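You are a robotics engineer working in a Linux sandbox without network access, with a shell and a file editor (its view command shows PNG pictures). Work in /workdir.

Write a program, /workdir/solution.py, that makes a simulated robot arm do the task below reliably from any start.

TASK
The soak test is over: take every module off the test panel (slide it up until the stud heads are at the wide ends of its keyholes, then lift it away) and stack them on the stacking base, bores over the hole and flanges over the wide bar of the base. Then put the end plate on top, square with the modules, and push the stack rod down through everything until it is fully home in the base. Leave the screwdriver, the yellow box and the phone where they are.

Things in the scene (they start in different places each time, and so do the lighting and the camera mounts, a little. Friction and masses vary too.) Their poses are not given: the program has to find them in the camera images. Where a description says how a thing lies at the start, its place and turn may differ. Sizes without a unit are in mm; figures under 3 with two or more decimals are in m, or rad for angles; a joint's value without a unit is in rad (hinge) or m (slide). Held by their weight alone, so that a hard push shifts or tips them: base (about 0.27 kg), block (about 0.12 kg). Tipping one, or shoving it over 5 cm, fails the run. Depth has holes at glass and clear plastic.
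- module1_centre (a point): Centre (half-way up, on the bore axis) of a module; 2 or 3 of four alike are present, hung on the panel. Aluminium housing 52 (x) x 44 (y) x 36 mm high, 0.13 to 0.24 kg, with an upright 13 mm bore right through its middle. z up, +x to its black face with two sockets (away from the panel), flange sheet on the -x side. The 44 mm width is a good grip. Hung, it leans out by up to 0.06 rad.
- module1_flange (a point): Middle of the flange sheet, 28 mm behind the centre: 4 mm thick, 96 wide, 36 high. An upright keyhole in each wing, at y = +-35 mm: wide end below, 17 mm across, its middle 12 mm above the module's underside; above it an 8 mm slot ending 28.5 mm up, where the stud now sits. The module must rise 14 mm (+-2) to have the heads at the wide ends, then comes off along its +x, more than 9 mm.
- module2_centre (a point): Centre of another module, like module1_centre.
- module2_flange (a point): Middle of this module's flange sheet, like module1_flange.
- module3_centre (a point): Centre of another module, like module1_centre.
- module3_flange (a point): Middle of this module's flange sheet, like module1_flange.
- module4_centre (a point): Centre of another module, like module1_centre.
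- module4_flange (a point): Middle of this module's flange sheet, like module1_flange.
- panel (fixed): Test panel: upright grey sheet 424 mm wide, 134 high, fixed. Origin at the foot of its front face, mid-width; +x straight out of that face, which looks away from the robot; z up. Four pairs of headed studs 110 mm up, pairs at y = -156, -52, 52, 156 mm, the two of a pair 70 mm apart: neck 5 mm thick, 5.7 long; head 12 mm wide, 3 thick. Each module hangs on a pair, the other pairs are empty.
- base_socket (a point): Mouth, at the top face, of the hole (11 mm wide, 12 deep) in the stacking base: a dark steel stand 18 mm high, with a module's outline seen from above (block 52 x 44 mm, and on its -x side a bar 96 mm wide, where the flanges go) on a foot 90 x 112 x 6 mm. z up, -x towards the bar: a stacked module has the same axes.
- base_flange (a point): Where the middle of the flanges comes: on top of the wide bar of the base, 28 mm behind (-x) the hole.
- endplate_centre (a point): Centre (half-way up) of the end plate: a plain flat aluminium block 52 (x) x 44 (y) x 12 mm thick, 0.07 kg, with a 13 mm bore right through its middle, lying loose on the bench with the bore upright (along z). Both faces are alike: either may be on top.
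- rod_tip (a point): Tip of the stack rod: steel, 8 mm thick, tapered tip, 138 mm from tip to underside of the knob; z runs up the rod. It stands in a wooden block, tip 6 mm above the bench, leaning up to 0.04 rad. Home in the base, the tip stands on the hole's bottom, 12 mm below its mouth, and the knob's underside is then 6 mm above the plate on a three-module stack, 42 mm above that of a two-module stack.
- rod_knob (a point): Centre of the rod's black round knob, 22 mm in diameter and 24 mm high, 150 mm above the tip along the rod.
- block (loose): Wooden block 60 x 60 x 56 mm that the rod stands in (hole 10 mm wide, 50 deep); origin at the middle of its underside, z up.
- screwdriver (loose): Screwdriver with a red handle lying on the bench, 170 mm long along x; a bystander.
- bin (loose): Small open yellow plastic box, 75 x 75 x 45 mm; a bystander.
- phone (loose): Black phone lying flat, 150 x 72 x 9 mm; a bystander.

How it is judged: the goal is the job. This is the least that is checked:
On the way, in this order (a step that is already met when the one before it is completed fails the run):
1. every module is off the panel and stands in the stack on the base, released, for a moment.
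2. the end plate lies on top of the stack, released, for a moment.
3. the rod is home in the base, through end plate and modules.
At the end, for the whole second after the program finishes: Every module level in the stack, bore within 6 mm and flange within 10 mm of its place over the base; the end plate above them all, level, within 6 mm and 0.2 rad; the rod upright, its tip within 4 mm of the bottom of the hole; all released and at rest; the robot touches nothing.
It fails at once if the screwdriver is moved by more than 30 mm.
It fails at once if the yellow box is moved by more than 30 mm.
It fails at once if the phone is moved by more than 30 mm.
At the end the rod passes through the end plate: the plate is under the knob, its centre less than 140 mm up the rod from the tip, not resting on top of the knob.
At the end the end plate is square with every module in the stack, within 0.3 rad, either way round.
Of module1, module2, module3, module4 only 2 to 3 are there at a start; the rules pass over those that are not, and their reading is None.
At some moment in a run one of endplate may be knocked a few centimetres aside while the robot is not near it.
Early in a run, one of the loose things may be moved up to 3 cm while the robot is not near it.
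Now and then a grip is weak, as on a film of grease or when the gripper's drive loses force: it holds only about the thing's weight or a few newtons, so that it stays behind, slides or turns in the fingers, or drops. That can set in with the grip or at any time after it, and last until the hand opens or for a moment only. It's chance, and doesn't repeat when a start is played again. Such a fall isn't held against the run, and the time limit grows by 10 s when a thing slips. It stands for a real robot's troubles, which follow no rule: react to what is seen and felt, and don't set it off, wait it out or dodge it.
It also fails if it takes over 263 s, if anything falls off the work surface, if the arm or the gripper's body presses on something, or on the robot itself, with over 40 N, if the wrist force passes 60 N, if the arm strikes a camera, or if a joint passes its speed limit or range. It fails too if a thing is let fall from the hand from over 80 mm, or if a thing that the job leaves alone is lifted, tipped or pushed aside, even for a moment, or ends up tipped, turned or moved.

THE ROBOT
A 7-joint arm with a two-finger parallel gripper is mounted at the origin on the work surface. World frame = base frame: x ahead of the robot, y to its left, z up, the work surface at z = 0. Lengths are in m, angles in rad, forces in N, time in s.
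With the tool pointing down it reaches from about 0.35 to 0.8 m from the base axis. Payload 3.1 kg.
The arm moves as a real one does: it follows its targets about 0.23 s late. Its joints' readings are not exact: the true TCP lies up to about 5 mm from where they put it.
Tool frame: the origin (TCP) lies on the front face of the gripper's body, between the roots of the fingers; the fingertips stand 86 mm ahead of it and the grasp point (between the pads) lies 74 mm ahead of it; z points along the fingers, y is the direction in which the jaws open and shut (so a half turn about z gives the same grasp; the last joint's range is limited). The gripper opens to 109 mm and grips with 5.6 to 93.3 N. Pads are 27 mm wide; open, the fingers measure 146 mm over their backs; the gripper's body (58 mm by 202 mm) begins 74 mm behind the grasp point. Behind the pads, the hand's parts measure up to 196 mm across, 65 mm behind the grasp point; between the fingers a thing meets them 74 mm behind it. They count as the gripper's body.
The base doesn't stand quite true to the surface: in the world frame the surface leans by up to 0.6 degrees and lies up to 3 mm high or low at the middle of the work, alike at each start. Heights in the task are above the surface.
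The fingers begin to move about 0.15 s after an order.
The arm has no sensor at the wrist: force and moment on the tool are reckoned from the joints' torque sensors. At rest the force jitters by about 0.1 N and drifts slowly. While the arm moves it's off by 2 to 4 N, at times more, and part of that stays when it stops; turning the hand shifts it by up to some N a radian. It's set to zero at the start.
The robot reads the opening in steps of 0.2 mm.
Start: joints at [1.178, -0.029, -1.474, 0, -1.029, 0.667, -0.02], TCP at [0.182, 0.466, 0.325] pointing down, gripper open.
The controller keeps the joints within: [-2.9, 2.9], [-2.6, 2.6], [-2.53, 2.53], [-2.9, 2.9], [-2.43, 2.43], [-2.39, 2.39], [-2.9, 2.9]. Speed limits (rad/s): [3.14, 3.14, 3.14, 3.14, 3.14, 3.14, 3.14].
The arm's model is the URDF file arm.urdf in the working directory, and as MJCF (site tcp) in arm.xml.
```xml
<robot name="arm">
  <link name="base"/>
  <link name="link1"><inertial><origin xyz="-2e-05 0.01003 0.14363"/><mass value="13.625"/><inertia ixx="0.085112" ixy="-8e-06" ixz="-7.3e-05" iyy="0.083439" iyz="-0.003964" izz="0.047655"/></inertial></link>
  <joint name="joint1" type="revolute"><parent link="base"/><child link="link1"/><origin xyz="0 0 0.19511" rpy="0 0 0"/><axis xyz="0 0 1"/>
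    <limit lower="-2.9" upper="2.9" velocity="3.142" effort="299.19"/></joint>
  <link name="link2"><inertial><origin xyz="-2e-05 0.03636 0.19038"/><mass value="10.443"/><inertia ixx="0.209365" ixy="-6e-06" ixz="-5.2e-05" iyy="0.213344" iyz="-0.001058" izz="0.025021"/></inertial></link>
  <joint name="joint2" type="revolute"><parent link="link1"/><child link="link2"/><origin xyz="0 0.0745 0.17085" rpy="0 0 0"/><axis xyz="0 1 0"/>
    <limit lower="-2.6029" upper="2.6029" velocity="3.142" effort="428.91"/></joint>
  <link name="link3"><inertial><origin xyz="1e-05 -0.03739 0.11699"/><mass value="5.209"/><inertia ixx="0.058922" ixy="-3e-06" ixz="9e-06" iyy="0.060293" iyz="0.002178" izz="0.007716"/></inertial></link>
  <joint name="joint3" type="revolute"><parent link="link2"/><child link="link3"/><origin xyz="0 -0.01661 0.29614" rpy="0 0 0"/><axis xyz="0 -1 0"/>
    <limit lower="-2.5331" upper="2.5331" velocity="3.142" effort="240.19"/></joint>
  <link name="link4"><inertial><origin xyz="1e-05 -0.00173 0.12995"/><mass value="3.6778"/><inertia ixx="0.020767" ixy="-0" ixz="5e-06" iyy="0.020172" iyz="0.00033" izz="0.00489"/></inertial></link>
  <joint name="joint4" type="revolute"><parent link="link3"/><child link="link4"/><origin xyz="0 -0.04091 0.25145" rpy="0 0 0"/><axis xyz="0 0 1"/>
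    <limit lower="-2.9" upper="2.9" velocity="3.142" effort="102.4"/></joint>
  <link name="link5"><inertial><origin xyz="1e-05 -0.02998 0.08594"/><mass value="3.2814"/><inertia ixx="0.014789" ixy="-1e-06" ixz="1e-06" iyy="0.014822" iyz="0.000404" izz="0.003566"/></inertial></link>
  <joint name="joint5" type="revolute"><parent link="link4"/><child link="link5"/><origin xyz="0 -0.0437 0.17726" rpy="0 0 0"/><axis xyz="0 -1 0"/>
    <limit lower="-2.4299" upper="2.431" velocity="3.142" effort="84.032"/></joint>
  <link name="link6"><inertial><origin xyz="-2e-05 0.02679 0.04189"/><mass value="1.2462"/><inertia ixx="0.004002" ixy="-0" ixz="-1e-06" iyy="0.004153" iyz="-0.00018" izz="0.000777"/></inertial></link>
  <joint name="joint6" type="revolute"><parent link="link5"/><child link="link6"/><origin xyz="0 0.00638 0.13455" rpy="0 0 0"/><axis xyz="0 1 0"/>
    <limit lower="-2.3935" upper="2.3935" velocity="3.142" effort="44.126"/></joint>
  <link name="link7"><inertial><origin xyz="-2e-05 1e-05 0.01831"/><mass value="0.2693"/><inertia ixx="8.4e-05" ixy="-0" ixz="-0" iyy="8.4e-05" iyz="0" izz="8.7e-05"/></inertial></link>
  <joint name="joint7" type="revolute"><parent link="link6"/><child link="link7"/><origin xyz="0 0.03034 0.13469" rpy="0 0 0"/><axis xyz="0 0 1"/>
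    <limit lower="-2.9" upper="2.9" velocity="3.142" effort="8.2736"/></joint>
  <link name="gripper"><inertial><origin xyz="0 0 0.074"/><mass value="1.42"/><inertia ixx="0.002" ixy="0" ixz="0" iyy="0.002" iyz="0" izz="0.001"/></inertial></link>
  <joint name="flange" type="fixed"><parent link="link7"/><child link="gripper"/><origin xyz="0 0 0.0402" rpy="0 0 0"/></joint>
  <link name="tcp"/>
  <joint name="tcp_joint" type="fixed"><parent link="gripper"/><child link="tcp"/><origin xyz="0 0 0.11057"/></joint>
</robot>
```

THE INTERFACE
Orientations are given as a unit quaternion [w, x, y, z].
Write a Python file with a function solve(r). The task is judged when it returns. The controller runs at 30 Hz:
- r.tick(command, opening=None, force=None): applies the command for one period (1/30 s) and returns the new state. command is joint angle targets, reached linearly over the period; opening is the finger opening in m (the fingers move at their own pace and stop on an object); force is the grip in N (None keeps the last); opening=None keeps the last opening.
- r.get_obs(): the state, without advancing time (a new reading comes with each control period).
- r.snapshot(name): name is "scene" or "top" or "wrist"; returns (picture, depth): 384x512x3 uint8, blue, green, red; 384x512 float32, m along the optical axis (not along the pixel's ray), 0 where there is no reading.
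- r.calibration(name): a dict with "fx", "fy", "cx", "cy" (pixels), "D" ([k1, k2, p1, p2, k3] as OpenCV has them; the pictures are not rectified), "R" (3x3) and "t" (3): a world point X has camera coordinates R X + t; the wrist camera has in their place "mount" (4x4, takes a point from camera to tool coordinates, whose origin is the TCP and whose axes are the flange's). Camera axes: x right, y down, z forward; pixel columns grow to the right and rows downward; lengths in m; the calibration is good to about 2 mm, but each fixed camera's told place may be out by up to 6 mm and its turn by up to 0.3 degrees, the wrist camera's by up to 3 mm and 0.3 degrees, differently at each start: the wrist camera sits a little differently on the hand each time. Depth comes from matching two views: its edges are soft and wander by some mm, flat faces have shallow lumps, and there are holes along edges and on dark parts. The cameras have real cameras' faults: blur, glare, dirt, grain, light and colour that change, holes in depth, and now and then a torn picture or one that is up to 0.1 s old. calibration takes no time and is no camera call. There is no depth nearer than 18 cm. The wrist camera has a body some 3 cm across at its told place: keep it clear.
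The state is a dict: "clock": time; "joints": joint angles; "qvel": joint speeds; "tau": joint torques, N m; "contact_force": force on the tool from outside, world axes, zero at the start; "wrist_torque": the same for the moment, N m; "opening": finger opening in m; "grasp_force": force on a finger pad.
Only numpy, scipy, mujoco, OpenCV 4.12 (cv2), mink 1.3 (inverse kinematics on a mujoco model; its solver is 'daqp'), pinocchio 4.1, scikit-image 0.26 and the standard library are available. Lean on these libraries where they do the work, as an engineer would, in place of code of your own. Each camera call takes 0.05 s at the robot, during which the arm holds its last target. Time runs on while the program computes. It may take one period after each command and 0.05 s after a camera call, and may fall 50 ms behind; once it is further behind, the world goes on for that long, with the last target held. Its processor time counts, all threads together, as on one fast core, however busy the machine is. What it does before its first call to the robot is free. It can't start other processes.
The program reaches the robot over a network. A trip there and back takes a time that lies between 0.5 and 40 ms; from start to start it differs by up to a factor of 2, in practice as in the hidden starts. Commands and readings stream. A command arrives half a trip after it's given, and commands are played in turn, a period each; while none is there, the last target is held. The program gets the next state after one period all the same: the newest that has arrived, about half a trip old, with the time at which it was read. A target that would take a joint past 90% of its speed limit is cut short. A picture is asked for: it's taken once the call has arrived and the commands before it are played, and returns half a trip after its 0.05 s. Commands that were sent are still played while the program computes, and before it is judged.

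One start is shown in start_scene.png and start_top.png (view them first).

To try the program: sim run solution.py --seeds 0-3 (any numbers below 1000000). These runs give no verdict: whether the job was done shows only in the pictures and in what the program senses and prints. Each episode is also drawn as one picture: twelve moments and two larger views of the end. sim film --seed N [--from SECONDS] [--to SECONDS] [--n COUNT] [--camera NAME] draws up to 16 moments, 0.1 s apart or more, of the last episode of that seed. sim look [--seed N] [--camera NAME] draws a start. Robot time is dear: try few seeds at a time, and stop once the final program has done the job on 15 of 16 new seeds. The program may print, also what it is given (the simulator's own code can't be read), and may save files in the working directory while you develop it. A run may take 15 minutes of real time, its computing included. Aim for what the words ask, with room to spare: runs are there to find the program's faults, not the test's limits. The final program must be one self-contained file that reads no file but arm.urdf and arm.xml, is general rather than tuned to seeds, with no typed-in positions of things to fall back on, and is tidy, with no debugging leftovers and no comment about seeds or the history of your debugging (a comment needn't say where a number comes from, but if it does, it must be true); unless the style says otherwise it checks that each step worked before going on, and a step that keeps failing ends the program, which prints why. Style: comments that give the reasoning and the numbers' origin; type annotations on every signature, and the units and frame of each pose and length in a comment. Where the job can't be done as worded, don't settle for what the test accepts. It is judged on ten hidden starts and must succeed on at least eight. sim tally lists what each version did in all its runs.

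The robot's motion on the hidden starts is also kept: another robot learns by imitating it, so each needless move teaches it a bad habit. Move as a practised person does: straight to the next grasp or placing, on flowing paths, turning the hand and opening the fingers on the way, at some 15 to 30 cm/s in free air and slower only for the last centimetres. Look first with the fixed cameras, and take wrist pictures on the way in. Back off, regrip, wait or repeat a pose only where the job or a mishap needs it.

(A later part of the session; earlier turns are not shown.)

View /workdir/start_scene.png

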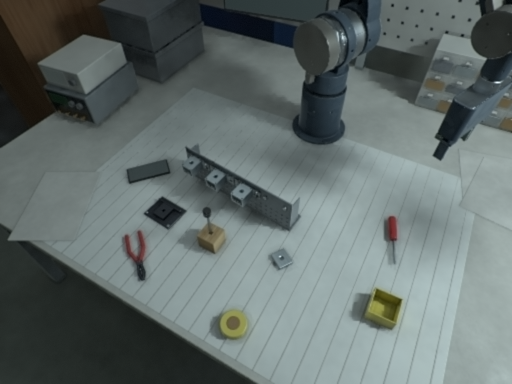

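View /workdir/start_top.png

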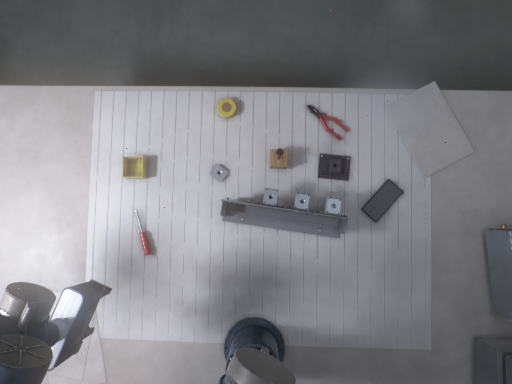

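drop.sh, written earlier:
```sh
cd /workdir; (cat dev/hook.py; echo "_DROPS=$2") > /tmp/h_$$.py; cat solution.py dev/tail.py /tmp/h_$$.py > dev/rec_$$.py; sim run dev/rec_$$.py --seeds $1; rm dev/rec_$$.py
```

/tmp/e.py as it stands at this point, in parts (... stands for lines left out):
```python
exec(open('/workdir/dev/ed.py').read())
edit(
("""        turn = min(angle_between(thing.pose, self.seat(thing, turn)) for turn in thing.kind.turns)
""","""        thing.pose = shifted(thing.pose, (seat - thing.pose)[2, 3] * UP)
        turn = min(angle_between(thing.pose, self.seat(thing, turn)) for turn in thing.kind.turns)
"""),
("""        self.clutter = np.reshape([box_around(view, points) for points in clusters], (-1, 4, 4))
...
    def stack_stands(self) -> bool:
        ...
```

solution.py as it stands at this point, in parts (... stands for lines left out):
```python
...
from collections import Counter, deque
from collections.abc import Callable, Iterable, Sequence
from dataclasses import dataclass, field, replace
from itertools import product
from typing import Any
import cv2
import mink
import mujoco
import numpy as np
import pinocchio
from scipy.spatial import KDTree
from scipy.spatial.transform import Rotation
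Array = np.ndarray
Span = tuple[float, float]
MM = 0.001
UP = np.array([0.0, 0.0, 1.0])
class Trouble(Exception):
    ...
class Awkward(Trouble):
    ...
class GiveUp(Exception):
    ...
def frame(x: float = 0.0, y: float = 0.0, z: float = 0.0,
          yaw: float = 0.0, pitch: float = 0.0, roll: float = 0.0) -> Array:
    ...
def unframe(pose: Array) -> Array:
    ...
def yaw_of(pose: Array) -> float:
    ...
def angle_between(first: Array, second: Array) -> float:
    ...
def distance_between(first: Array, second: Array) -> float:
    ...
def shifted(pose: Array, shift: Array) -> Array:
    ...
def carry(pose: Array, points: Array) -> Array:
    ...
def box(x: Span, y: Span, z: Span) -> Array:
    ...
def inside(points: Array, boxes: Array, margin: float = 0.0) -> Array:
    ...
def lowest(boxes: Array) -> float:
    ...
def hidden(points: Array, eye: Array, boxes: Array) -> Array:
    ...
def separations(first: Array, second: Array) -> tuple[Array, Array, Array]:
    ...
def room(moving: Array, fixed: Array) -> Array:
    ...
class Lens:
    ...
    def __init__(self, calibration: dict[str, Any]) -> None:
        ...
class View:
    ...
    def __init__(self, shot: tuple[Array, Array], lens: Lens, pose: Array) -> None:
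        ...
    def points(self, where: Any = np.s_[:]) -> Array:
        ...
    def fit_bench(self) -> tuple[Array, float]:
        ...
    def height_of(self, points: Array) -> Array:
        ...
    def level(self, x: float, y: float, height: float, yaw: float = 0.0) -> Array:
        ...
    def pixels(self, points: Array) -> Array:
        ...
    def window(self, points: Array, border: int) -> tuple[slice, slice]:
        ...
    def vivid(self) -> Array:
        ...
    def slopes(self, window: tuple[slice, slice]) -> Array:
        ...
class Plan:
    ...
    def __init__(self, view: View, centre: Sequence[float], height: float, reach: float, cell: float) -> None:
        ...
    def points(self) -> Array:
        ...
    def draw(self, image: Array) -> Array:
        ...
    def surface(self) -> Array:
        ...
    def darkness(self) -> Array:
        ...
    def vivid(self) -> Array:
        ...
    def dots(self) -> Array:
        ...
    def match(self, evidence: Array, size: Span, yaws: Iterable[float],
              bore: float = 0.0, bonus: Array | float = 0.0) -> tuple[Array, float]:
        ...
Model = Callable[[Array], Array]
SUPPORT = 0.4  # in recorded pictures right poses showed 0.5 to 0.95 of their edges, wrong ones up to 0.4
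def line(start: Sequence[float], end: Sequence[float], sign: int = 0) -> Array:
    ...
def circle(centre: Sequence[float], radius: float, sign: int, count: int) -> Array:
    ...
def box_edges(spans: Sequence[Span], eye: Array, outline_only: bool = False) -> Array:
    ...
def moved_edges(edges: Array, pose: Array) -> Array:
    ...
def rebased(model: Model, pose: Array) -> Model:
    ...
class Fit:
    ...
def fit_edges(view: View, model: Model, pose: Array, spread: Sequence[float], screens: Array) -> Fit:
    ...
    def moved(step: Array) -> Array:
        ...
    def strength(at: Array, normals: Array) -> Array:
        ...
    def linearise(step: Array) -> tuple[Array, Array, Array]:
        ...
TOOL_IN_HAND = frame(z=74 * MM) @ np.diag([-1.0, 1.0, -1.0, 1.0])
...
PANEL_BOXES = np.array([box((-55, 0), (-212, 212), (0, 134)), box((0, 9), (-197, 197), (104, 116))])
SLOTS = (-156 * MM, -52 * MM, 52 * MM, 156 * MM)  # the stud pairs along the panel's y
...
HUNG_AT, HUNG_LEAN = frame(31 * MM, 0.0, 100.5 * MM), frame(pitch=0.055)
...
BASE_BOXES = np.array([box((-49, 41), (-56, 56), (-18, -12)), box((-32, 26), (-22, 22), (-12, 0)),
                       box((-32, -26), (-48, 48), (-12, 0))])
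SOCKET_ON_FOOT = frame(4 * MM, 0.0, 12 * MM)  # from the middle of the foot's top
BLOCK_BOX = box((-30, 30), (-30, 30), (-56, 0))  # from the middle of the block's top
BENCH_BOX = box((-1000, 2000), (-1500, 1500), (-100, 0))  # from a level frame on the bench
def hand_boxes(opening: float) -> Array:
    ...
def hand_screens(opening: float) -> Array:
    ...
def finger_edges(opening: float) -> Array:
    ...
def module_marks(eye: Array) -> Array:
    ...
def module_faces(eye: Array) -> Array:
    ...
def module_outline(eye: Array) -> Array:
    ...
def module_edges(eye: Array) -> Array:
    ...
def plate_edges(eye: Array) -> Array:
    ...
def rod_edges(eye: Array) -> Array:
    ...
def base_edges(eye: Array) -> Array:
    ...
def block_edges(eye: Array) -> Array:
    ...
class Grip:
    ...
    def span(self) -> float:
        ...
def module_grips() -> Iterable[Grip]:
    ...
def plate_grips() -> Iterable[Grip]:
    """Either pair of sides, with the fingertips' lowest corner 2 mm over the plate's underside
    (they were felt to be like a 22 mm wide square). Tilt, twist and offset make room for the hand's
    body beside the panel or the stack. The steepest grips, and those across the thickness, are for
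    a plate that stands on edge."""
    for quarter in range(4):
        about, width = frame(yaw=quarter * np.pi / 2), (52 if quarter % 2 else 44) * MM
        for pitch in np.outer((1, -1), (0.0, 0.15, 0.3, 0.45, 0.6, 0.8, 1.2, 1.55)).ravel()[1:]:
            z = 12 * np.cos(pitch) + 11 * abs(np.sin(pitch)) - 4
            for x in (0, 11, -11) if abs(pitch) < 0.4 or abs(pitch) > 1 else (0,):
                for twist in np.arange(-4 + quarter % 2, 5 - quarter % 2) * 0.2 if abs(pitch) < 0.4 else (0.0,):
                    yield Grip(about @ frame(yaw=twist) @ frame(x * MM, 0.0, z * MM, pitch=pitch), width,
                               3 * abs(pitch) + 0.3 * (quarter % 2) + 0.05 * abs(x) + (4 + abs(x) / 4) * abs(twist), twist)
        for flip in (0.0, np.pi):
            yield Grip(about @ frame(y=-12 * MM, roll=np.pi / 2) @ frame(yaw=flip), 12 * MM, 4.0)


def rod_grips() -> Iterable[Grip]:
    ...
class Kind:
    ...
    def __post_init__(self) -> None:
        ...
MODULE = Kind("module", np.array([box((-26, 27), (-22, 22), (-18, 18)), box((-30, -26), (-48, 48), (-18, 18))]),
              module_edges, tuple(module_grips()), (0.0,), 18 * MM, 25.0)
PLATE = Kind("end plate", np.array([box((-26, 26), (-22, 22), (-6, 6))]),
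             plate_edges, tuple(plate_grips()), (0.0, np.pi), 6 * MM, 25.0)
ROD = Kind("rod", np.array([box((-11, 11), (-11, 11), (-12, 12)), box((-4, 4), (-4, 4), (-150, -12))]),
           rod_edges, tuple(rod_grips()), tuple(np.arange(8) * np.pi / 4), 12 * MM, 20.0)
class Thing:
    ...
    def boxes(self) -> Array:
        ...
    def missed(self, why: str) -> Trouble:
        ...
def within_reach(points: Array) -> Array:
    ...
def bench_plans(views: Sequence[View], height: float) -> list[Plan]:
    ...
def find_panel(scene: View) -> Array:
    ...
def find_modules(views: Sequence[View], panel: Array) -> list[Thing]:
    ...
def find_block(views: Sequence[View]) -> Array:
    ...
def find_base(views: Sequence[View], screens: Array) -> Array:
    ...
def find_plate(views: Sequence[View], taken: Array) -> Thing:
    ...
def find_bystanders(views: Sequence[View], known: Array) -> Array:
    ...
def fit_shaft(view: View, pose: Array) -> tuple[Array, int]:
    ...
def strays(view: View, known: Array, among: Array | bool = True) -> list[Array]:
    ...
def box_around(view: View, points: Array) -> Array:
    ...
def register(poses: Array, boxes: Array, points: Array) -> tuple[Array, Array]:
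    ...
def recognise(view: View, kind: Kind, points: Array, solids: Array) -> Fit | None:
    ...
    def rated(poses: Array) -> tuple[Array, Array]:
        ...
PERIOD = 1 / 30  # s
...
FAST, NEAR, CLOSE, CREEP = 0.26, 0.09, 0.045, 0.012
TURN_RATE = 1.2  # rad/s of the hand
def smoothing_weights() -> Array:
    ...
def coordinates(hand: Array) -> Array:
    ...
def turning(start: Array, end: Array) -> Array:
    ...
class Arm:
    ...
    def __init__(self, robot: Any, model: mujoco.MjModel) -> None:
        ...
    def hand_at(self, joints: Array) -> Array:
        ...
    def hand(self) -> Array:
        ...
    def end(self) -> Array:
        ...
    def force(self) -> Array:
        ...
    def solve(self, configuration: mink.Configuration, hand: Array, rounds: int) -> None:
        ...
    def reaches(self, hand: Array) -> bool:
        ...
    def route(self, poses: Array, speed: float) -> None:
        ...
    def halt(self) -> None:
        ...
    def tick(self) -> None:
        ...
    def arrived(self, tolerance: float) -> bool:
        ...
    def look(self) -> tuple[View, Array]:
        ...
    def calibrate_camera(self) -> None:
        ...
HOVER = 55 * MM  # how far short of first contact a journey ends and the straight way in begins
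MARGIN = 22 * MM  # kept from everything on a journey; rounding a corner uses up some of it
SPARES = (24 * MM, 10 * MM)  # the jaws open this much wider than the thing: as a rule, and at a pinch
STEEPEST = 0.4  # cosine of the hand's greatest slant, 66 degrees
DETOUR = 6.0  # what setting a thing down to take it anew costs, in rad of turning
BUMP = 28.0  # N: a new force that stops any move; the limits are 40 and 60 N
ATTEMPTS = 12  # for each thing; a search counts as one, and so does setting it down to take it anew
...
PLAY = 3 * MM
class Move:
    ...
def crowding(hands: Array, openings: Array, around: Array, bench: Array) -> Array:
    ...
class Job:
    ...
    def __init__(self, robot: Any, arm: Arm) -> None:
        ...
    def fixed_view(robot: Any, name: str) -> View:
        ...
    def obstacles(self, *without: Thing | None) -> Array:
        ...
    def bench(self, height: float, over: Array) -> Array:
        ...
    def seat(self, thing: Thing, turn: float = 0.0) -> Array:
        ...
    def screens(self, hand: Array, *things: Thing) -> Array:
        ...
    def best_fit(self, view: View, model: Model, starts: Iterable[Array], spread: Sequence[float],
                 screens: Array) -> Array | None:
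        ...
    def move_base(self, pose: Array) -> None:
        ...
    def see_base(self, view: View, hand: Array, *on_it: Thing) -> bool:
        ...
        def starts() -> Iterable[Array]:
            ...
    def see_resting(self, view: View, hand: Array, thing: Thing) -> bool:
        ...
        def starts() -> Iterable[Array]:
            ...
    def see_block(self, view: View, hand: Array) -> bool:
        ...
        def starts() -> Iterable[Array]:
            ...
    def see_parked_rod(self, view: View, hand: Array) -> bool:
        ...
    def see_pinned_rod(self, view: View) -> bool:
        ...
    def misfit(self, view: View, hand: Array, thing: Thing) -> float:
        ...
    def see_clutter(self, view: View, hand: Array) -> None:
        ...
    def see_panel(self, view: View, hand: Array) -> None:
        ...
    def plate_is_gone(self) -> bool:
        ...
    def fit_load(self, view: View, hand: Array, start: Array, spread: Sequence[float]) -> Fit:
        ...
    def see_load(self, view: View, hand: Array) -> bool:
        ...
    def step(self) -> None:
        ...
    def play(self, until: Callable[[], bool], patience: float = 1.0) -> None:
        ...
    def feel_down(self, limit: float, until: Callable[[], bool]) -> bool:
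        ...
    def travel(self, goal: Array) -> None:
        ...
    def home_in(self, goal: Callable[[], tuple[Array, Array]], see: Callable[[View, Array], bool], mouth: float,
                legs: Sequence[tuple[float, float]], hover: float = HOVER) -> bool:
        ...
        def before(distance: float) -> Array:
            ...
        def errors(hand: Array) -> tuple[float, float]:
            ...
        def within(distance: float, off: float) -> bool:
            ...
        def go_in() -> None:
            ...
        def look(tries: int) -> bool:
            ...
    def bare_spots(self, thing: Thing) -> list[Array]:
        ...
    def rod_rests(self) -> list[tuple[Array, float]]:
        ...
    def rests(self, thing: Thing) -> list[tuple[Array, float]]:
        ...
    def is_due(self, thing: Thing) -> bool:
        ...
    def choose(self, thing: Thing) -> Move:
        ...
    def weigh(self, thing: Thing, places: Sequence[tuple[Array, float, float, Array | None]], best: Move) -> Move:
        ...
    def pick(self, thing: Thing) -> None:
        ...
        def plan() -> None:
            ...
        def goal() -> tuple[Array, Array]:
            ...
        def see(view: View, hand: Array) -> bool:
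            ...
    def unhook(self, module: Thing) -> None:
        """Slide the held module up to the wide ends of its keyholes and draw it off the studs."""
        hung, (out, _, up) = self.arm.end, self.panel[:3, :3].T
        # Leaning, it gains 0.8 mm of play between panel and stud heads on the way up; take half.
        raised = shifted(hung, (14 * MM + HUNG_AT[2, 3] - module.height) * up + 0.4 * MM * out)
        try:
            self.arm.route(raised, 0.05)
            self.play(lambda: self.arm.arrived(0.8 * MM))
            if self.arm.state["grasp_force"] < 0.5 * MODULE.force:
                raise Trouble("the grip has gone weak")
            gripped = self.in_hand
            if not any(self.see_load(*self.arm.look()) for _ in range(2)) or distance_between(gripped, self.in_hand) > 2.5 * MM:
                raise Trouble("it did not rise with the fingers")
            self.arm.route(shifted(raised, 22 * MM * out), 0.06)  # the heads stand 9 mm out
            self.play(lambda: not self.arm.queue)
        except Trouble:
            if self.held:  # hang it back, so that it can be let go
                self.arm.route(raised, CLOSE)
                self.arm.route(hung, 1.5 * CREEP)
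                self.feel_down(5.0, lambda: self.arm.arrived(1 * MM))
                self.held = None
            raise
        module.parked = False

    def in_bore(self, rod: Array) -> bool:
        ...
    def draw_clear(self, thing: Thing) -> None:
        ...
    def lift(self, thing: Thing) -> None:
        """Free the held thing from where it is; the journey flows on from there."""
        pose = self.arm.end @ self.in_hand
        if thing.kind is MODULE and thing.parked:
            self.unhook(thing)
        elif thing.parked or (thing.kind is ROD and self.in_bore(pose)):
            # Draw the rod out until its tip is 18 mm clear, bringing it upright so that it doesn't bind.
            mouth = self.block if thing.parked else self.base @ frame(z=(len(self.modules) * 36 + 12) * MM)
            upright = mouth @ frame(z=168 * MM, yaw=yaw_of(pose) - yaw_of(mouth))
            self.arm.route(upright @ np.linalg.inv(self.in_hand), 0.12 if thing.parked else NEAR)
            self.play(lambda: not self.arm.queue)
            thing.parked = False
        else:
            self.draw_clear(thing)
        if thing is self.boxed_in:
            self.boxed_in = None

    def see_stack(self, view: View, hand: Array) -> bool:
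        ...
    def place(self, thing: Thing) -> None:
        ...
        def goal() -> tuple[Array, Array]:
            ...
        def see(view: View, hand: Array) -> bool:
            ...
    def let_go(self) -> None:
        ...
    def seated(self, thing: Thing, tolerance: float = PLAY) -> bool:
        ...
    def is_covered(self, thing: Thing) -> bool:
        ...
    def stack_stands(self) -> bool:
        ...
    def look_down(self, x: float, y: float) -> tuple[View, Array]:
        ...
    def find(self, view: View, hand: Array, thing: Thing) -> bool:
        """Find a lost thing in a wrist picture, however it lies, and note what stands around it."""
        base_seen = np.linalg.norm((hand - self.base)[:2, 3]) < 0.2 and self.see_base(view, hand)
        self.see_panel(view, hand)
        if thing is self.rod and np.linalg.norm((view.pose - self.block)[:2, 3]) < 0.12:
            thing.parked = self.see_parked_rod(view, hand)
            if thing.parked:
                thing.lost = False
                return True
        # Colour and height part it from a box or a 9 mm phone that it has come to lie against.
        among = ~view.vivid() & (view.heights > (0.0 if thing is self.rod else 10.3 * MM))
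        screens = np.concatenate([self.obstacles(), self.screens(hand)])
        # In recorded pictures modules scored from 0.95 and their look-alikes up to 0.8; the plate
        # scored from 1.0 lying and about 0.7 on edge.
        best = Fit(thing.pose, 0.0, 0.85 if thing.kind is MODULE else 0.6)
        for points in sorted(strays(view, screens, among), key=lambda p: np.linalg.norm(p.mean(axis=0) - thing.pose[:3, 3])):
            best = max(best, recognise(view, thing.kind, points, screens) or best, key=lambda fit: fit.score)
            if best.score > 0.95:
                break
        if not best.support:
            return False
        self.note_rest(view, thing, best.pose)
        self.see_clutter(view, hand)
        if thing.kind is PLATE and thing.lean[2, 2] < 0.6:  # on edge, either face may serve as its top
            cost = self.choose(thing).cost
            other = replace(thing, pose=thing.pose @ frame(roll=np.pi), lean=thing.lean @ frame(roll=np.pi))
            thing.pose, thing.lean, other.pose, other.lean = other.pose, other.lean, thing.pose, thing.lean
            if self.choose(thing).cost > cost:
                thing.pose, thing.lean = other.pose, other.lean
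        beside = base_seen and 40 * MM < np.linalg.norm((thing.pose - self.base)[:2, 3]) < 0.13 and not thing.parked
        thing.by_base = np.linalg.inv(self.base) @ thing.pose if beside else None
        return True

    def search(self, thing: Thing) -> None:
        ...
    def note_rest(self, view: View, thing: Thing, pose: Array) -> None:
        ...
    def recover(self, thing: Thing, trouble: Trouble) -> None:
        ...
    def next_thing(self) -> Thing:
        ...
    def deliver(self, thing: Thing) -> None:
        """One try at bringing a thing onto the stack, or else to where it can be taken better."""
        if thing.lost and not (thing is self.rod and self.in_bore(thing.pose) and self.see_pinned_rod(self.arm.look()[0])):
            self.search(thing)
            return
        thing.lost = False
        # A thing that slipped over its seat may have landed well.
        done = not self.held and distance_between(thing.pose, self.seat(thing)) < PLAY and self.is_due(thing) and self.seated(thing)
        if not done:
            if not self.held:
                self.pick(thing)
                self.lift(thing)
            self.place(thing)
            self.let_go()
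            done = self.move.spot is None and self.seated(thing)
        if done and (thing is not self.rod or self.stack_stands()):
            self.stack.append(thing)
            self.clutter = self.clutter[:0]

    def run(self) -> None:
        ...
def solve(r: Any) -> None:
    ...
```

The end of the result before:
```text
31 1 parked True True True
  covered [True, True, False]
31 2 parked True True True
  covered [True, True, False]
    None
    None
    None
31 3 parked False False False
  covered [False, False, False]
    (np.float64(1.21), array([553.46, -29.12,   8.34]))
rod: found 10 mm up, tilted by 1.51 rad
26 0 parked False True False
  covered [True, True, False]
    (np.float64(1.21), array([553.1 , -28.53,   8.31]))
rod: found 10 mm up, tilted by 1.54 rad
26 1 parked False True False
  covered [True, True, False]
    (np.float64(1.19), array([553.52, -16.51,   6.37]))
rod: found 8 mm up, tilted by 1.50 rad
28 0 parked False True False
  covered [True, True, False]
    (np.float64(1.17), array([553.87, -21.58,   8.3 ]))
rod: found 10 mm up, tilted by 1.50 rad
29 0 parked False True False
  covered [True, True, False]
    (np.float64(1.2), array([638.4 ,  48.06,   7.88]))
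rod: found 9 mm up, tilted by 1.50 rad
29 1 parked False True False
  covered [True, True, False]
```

```bash
cd /workdir && cat > /tmp/e.py <<'EOF'
exec(open('/workdir/dev/ed.py').read())
edit(("        # In recorded pictures modules scored","        for points in sorted(strays",
"""        # In recorded pictures modules and the rod scored from 0.95, look-alikes up to 0.8; the plate
        # scored from 1.0 lying and about 0.7 on edge.
        best = Fit(thing.pose, 0.0, 0.6 if thing.kind is PLATE else 0.85)
"""))
EOF
python3 /tmp/e.py; bash dev/drop.sh 3 "[('carry rod',1,0.0)]"
```

```text
seed 3: ran (61.16 s, 0.68 s of it while the program computed)
  peaks (forces smoothed over 0.04 s; joint_speed as a share of its limit): {'wrist_N': 11.95, 'joint_speed': 0.32}
  printed:
    module: 0.8 mm from its seat
    module: 1.4 mm from its seat
    module: 0.9 mm from its seat
    end plate: 2.0 mm from its seat
    INDUCED carry rod 1 33.1
    rod: it slipped out of the fingers
    end plate: 1.1 mm from its seat
    rod: it must wait, as the end plate is no longer on the stack
    end plate: found 5 mm up, tilted by 0.00 rad
    module: 0.2 mm from its seat
    end plate: 2.7 mm from its seat
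    rod: 0.6 mm from its seat
    end plate: 1.7 mm from its seat
    done: the stack is built and the rod is home
    record 32 t 59.7
seed 3 drawn, picture: /workdir/pics/film_65_3.png
1 run
```

```bash
cd /workdir && bash dev/drop.sh 0 "[('carry end plate',1,0.7)]
_ch=Job.choose
def _c(self,t):
    if t is self.plate and t.by_base is not None and len(self.stack)==len(self.modules): return Move(self.move.grip)
    return _ch(self,t)
Job.choose=_c"
```

```text
seed 0: ran (80.92 s, 1.09 s of it while the program computed)
  peaks (forces smoothed over 0.04 s; joint_speed as a share of its limit): {'wrist_N': 10.42, 'joint_speed': 0.44}
  printed:
    module: 0.9 mm from its seat
    module: 0.2 mm from its seat
    INDUCED carry end plate 1 19.4
    end plate: it slipped out of the fingers
    end plate: found 9 mm up, tilted by 0.14 rad
    module: 0.4 mm from its seat
    end plate: the stack keeps the hand from it, so the top comes off for now
    end plate: found 9 mm up, tilted by 0.15 rad
    module: 0.3 mm from its seat
    module: 0.4 mm from its seat
    end plate: 0.3 mm from its seat
    rod: it must wait, as the end plate is no longer on the stack
    end plate: found 5 mm up, tilted by 0.00 rad
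    module: 0.9 mm from its seat
    end plate: 1.5 mm from its seat
    rod: 0.1 mm from its seat
    end plate: 0.9 mm from its seat
    done: the stack is built and the rod is home
    record 33 t 79.4
seed 0 drawn, picture: /workdir/pics/film_66_0.png
1 run
```

```bash
cd /workdir && python3 - <<'EOF'
import ast,re,collections
s=open('solution.py').read(); t=ast.parse(s)
names=collections.Counter(re.findall(r'\b\w+\b',s))
for n in ast.walk(t):
    if isinstance(n,ast.FunctionDef):
        if n.returns is None or any(a.annotation is None and a.arg not in('self',) for a in n.args.args+([n.args.vararg] if n.args.vararg else [])): print('unannotated',n.name)
        if names[n.name]<2 and not n.name.startswith('__'): print('unused',n.name)
        if not ast.get_docstring(n) and n.name!='__init__': print('nodoc',n.name)
        st={x.id for x in ast.walk(n) if isinstance(x,ast.Name) and isinstance(x.ctx,ast.Store)}|{a.arg for a in n.args.args}; ld={x.id for x in ast.walk(n) if isinstance(x,ast.Name) and isinstance(x.ctx,ast.Load)}
        if st-ld-{'_','self'}: print('unused local',n.name,st-ld)
    if isinstance(n,(ast.Import,ast.ImportFrom)):
        for a in n.names:
            if names[(a.asname or a.name).split('.')[0]]<2: print('unused import',a.name)
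for n in t.body:
    if isinstance(n,ast.Assign):
        for x in ast.walk(n.targets[0]):
            if isinstance(x,ast.Name) and names[x.id]<2: print('unused',x.id)
for i,l in enumerate(s.split('\n'),1):
    if len(l)>120: print(i,len(l),l.strip())
print(re.findall(r'.*(?:seed|debug|TODO|recorded|starts,).*',s))
EOF
```

```text
576 123 3 * abs(pitch) + 0.3 * (quarter % 2) + 0.05 * abs(x) + (4 + abs(x) / 4) * abs(twist), twist)
589 123 yield Grip(frame(yaw=tilt) @ frame(17 * MM, pitch=np.pi / 2) @ frame(yaw=side * np.pi / 2), 24 * MM, 3 + abs(tilt))
1254 122 proud = proud[(np.linalg.norm(points[:, :2] - top[:2, 3], axis=1) < 17 * MM) & (np.abs(proud + 6 * MM) < 22 * MM)]
1478 123 leans = [(frame(), 0.0), *((frame(**{axis: tilt}), 3.0) for axis in ("pitch", "roll") for tilt in (1.0, -1.0))]
1579 121 if self.feel_down(8.0, lambda: self.arm.arrived(3 * MM)) and distance_between(self.arm.hand, goal()[0]) > 5 * MM:
1617 128 if not any(self.see_load(*self.arm.look()) for _ in range(2)) or distance_between(gripped, self.in_hand) > 2.5 * MM:
1645 121 slants = [UP + slope * (self.panel @ frame(yaw=k * np.pi / 4))[:3, 0] for slope in (0.1, 0.25) for k in range(8)]
1818 125 for points in sorted(strays(view, screens, among), key=lambda p: np.linalg.norm(p.mean(axis=0) - thing.pose[:3, 3])):
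1920 123 if thing.lost and not (thing is self.rod and self.in_bore(thing.pose) and self.see_pinned_rod(self.arm.look()[0])):
1925 132 done = not self.held and distance_between(thing.pose, self.seat(thing)) < PLAY and self.is_due(thing) and self.seated(thing)
['SUPPORT = 0.4  # in recorded pictures right poses showed 0.5 to 0.95 of their edges, wrong ones up to 0.4', '    pictures from 28 starts, over which the errors of the camera\'s mount average out."""', '        modules\' tops it read 2.4 mm low, give or take 1.7, in recorded pictures."""', '        # In recorded pictures modules and the rod scored from 0.95, look-alikes up to 0.8; the plate']
```

```bash
cd /workdir && cat > /tmp/e.py <<'EOF'
exec(open('/workdir/dev/ed.py').read())
edit(
("SUPPORT = 0.4  # in recorded pictures right poses showed 0.5 to 0.95 of their edges, wrong ones up to 0.4",
 "SUPPORT = 0.4  # in recorded pictures right poses mostly showed over 0.5 of their edges, wrong ones under 0.4"),
("""                    yield Grip(about @ frame(yaw=twist) @ frame(x * MM, 0.0, z * MM, pitch=pitch), width,
                               3 * abs(pitch) + 0.3 * (quarter % 2) + 0.05 * abs(x) + (4 + abs(x) / 4) * abs(twist), twist)
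""","""                    cost = 3 * abs(pitch) + 0.3 * (quarter % 2) + 0.05 * abs(x) + (4 + abs(x) / 4) * abs(twist)
                    yield Grip(about @ frame(yaw=twist) @ frame(x * MM, 0.0, z * MM, pitch=pitch), width, cost, twist)
"""),
("""        yield Grip(frame(yaw=tilt) @ frame(17 * MM, pitch=np.pi / 2) @ frame(yaw=side * np.pi / 2), 24 * MM, 3 + abs(tilt))
""","""        hand = frame(yaw=tilt) @ frame(17 * MM, pitch=np.pi / 2) @ frame(yaw=side * np.pi / 2)
        yield Grip(hand, 24 * MM, 3 + abs(tilt))
"""),
("""        proud = proud[(np.linalg.norm(points[:, :2] - top[:2, 3], axis=1) < 17 * MM) & (np.abs(proud + 6 * MM) < 22 * MM)]
""","""        central = np.linalg.norm(points[:, :2] - top[:2, 3], axis=1) < 17 * MM
        proud = proud[central & (np.abs(proud + 6 * MM) < 22 * MM)]
"""),
("""            leans = [(frame(), 0.0), *((frame(**{axis: tilt}), 3.0) for axis in ("pitch", "roll") for tilt in (1.0, -1.0))]
""","""            steep = [frame(pitch=1.0), frame(pitch=-1.0), frame(roll=1.0), frame(roll=-1.0)]
            leans = [(frame(), 0.0), *((lean, 3.0) for lean in steep)]
"""),
("""        if self.feel_down(8.0, lambda: self.arm.arrived(3 * MM)) and distance_between(self.arm.hand, goal()[0]) > 5 * MM:
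""","""        touched = self.feel_down(8.0, lambda: self.arm.arrived(3 * MM))
        if touched and distance_between(self.arm.hand, goal()[0]) > 5 * MM:
"""),
("""            if not any(self.see_load(*self.arm.look()) for _ in range(2)) or distance_between(gripped, self.in_hand) > 2.5 * MM:
""","""            seen = any(self.see_load(*self.arm.look()) for _ in range(2))
            if not seen or distance_between(gripped, self.in_hand) > 2.5 * MM:
"""),
("""        slants = [UP + slope * (self.panel @ frame(yaw=k * np.pi / 4))[:3, 0] for slope in (0.1, 0.25) for k in range(8)]
""","""        sides = [(self.panel @ frame(yaw=k * np.pi / 4))[:3, 0] for k in range(8)]
        slants = [UP + slope * side for slope, side in product((0.1, 0.25), sides)]
"""),
("""        for points in sorted(strays(view, screens, among), key=lambda p: np.linalg.norm(p.mean(axis=0) - thing.pose[:3, 3])):
""","""        clusters = strays(view, screens, among)
        for points in sorted(clusters, key=lambda cluster: np.linalg.norm(cluster.mean(axis=0) - thing.pose[:3, 3])):
"""),
("from 0.95, look-alikes up to 0.8; the plate\n        # scored","from 0.95, other grey things up to 0.8;\n        # the plate scored"),
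("        if thing.lost and not (thing is self.rod and","        if not done:","""        if thing.lost and thing is self.rod and self.in_bore(thing.pose):
            thing.lost = not self.see_pinned_rod(self.arm.look()[0])
        if thing.lost:
            self.search(thing)
            return
        # A thing that slipped over its seat may have landed well.
        landed = not self.held and self.is_due(thing) and distance_between(thing.pose, self.seat(thing)) < PLAY
        done = landed and self.seated(thing)
"""),
("""            self.play(lambda: not self.arm.queue)
            thing.parked = False""","""            self.play(lambda: self.arm.arrived(np.inf if thing.parked else 5 * MM))
            thing.parked = False"""),
)
EOF
python3 /tmp/e.py; awk 'length>120' solution.py; python3 -c "import solution"; sed -n '/def deliver/,/def run/p' solution.py; sim run solution.py --seeds 100-103
```

```text
    def deliver(self, thing: Thing) -> None:
        """One try at bringing a thing onto the stack, or else to where it can be taken better."""
        if thing.lost and thing is self.rod and self.in_bore(thing.pose):
            thing.lost = not self.see_pinned_rod(self.arm.look()[0])
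        if thing.lost:
            self.search(thing)
            return
        # A thing that slipped over its seat may have landed well.
        landed = not self.held and self.is_due(thing) and distance_between(thing.pose, self.seat(thing)) < PLAY
        done = landed and self.seated(thing)
        if not done:
            if not self.held:
                self.pick(thing)
                self.lift(thing)
            self.place(thing)
            self.let_go()
            done = self.move.spot is None and self.seated(thing)
        if done and (thing is not self.rod or self.stack_stands()):
            self.stack.append(thing)
            self.clutter = self.clutter[:0]

    def run(self) -> None:
seed 100: ran (52.84 s, 0.32 s of it while the program computed)
  peaks (forces smoothed over 0.04 s; joint_speed as a share of its limit): {'wrist_N': 8.69, 'joint_speed': 0.3}
  printed:
    module: 1.6 mm from its seat
    module: 1.1 mm from its seat
    module: 0.7 mm from its seat
    end plate: 0.7 mm from its seat
    rod: 1.1 mm from its seat
    end plate: 1.2 mm from its seat
    done: the stack is built and the rod is home
seed 101: ran (65.15 s, 0.64 s of it while the program computed)
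  peaks (forces smoothed over 0.04 s; joint_speed as a share of its limit): {'wrist_N': 9.57, 'joint_speed': 0.53}
  printed:
    module: 0.4 mm from its seat
    module: 1.1 mm from its seat
    end plate: 1.3 mm from its seat
    end plate: not on the stack
    module: 0.7 mm from its seat
    rod: the stack is not ready for it
    end plate: found 21 mm up, tilted by 1.57 rad
    module: 0.5 mm from its seat
    end plate: found 6 mm up, tilted by 0.00 rad
    end plate: 1.1 mm from its seat
    rod: 0.5 mm from its seat
    end plate: 1.3 mm from its seat
    done: the stack is built and the rod is home
seed 102: ran (38.24 s, 0.28 s of it while the program computed)
  peaks (forces smoothed over 0.04 s; joint_speed as a share of its limit): {'wrist_N': 9.49, 'joint_speed': 0.18}
  printed:
    module: 1.3 mm from its seat
    module: 1.1 mm from its seat
    end plate: 1.4 mm from its seat
    rod: 0.1 mm from its seat
    end plate: 1.4 mm from its seat
    done: the stack is built and the rod is home
seed 103: ran (65.31 s, 0.43 s of it while the program computed)
  peaks (forces smoothed over 0.04 s; joint_speed as a share of its limit): {'wrist_N': 10.17, 'joint_speed': 0.35}
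  printed:
    module: 0.5 mm from its seat
    module: 1.1 mm from its seat
    end plate: 0.5 mm from its seat
    rod: it slipped out of the fingers
    end plate: not on the stack
    module: 1.2 mm from its seat
    rod: the stack is not ready for it
    end plate: found 6 mm up, tilted by 0.00 rad
    module: 1.0 mm from its seat
    end plate: 2.4 mm from its seat
    rod: 0.9 mm from its seat
    end plate: 1.8 mm from its seat
    done: the stack is built and the rod is home
seed 100 drawn, picture: /workdir/pics/film_70_100.png
seed 101 drawn, picture: /workdir/pics/film_70_101.png
seed 102 drawn, picture: /workdir/pics/film_70_102.png
seed 103 drawn, picture: /workdir/pics/film_70_103.png
4 run
```

View /workdir/pics/film_70_100.png

View /workdir/pics/film_70_101.png

View /workdir/pics/film_70_102.png

View /workdir/pics/film_70_103.png

```bash
cd /workdir && sim tally | tail -30
```

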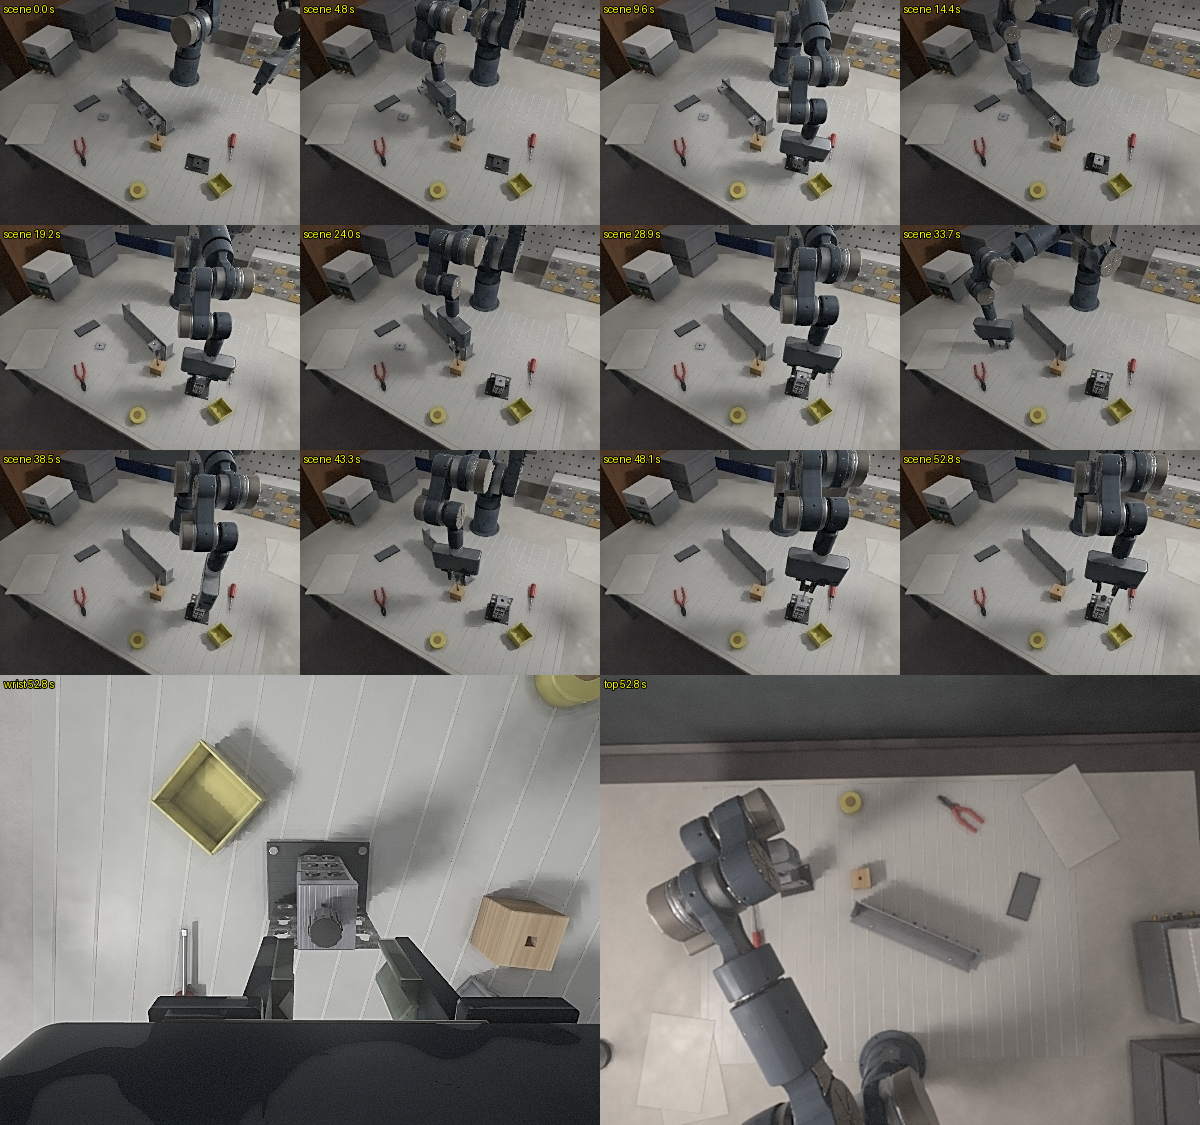

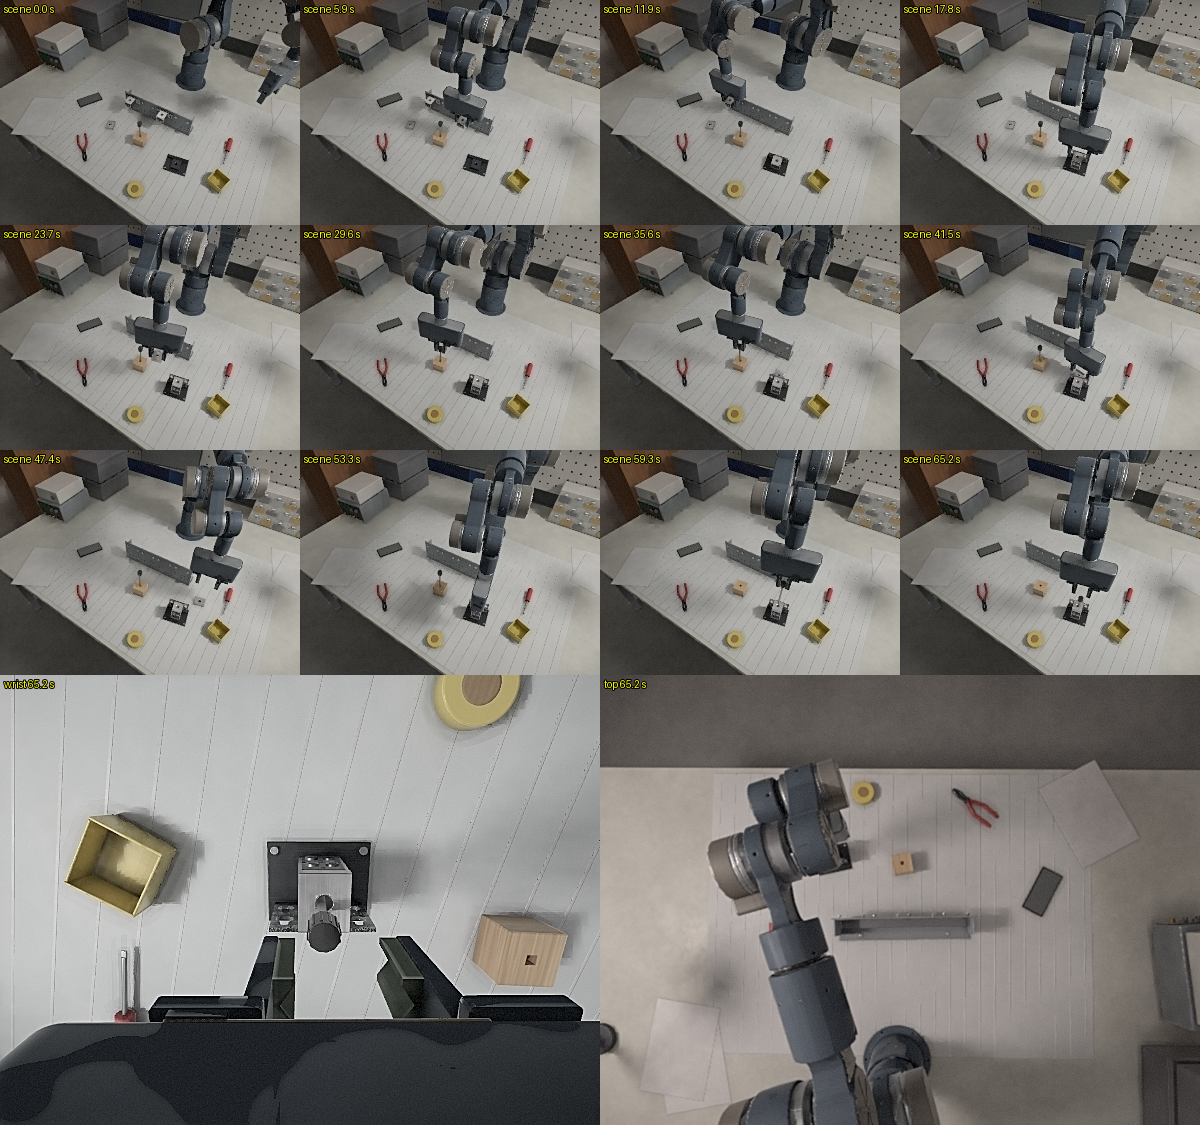

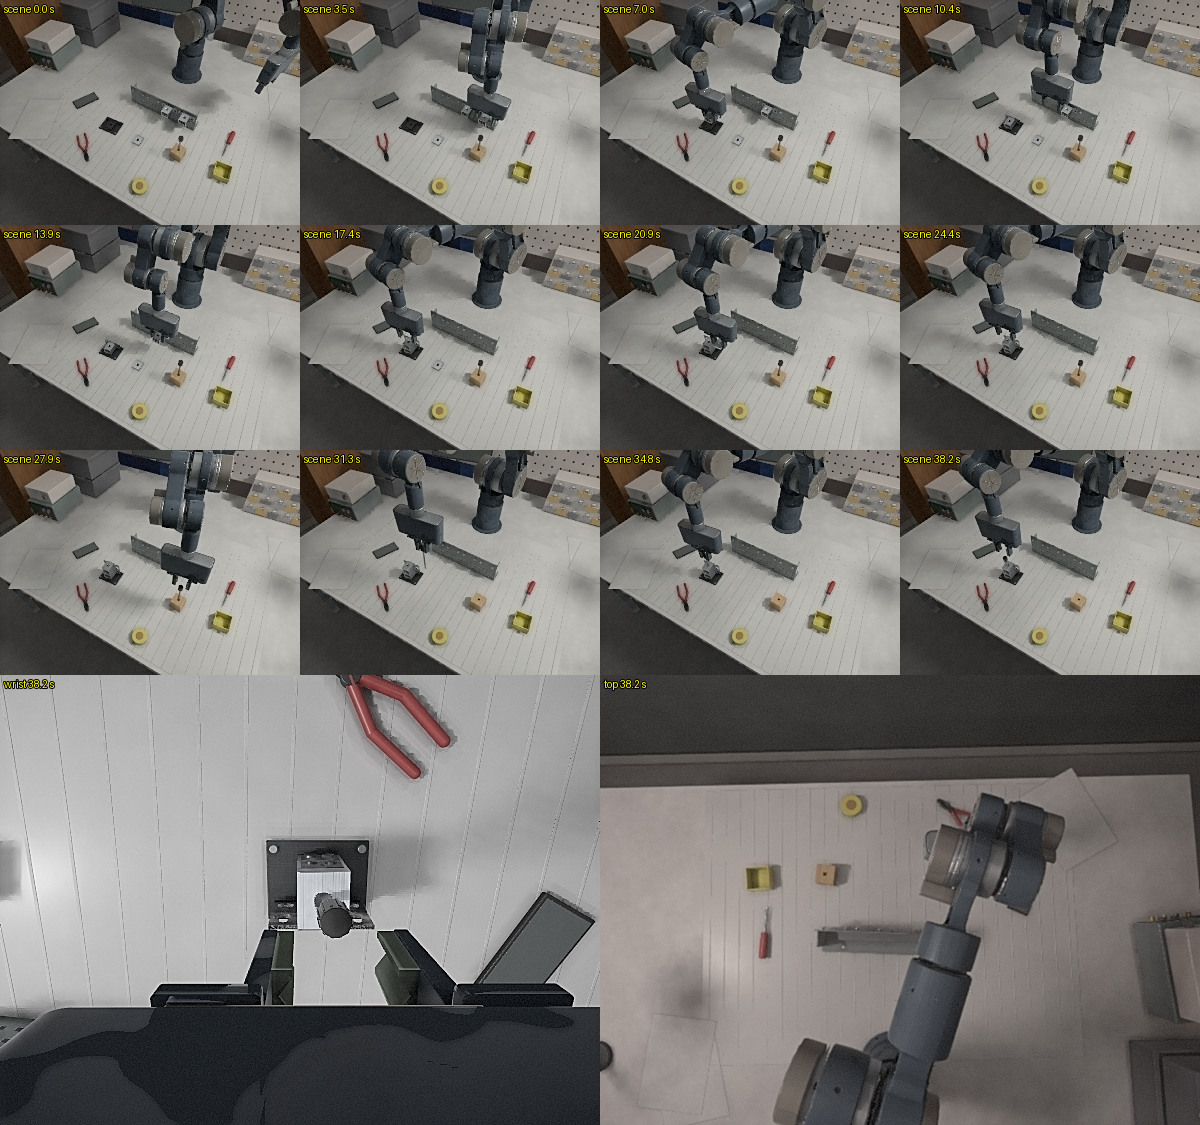

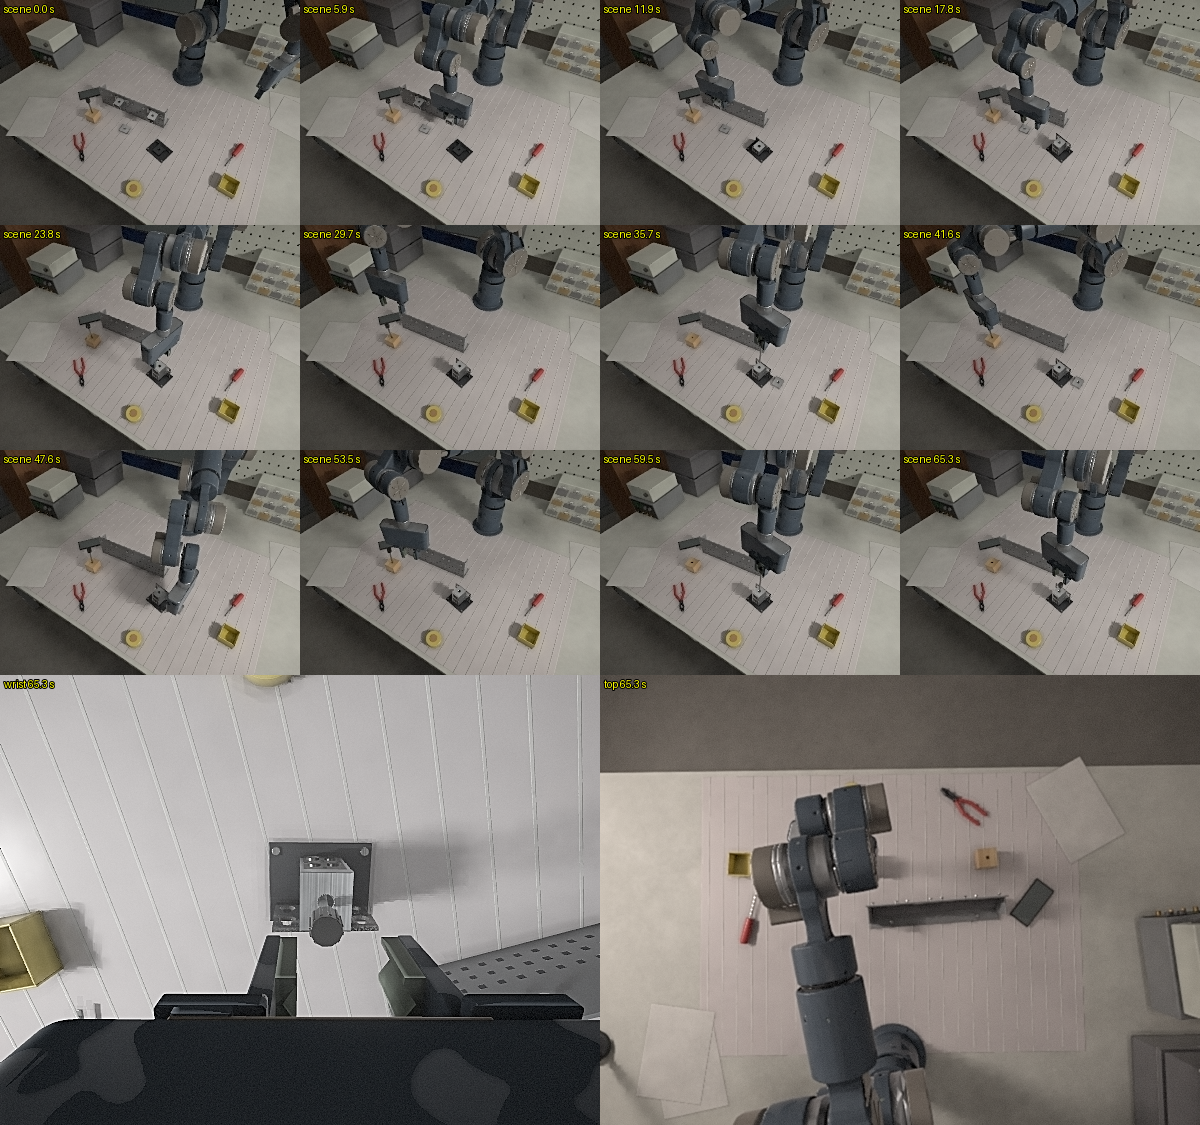

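```text
versions 1-12: 55 runs
version 13, dev/rec_15320.py: 1 runs, on seeds 0; peak wrist force 4 N, highest fall 56 mm, largest shift of a thing to be left alone 0 mm
version 14, dev/rec_16865.py: 1 runs, on seeds 7; peak wrist force 36 N, highest fall 18 mm, largest shift of a thing to be left alone 0 mm
version 15, dev/rec_20119.py: 1 runs, on seeds 0; peak wrist force 10 N, highest fall 75 mm, largest shift of a thing to be left alone 2 mm
version 16, dev/rec_22469.py: 1 runs, on seeds 0; peak wrist force 11 N, highest fall 63 mm, largest shift of a thing to be left alone 2 mm
version 17, dev/rec_24886.py: 1 runs, on seeds 0; peak wrist force 15 N, highest fall 73 mm, largest shift of a thing to be left alone 2 mm
version 18, dev/rec_27536.py: 1 runs, on seeds 0; peak wrist force 11 N, highest fall 74 mm, largest shift of a thing to be left alone 3 mm
version 19, dev/rec_29872.py: 1 runs, on seeds 0; peak wrist force 11 N, highest fall 63 mm, largest shift of a thing to be left alone 2 mm
version 20, dev/rec_793.py: 1 runs, on seeds 7; peak wrist force 10 N, highest fall 33 mm, largest shift of a thing to be left alone 2 mm
version 21, dev/rec_5305.py: 1 runs, on seeds 3; peak wrist force 58 N, highest fall 58 mm, largest shift of a thing to be left alone 0 mm
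version 22, dev/rec_10103.py: 1 runs, on seeds 3; peak wrist force 12 N, highest fall 55 mm, largest shift of a thing to be left alone 1 mm
version 23, dev/rec_13543.py: 1 runs, on seeds 0; peak wrist force 10 N, highest fall 64 mm, largest shift of a thing to be left alone 2 mm
version 24, solution.py as it stands: 4 runs, on seeds 100-103; peak wrist force 10 N, highest fall 50 mm, largest shift of a thing to be left alone 4 mm
```

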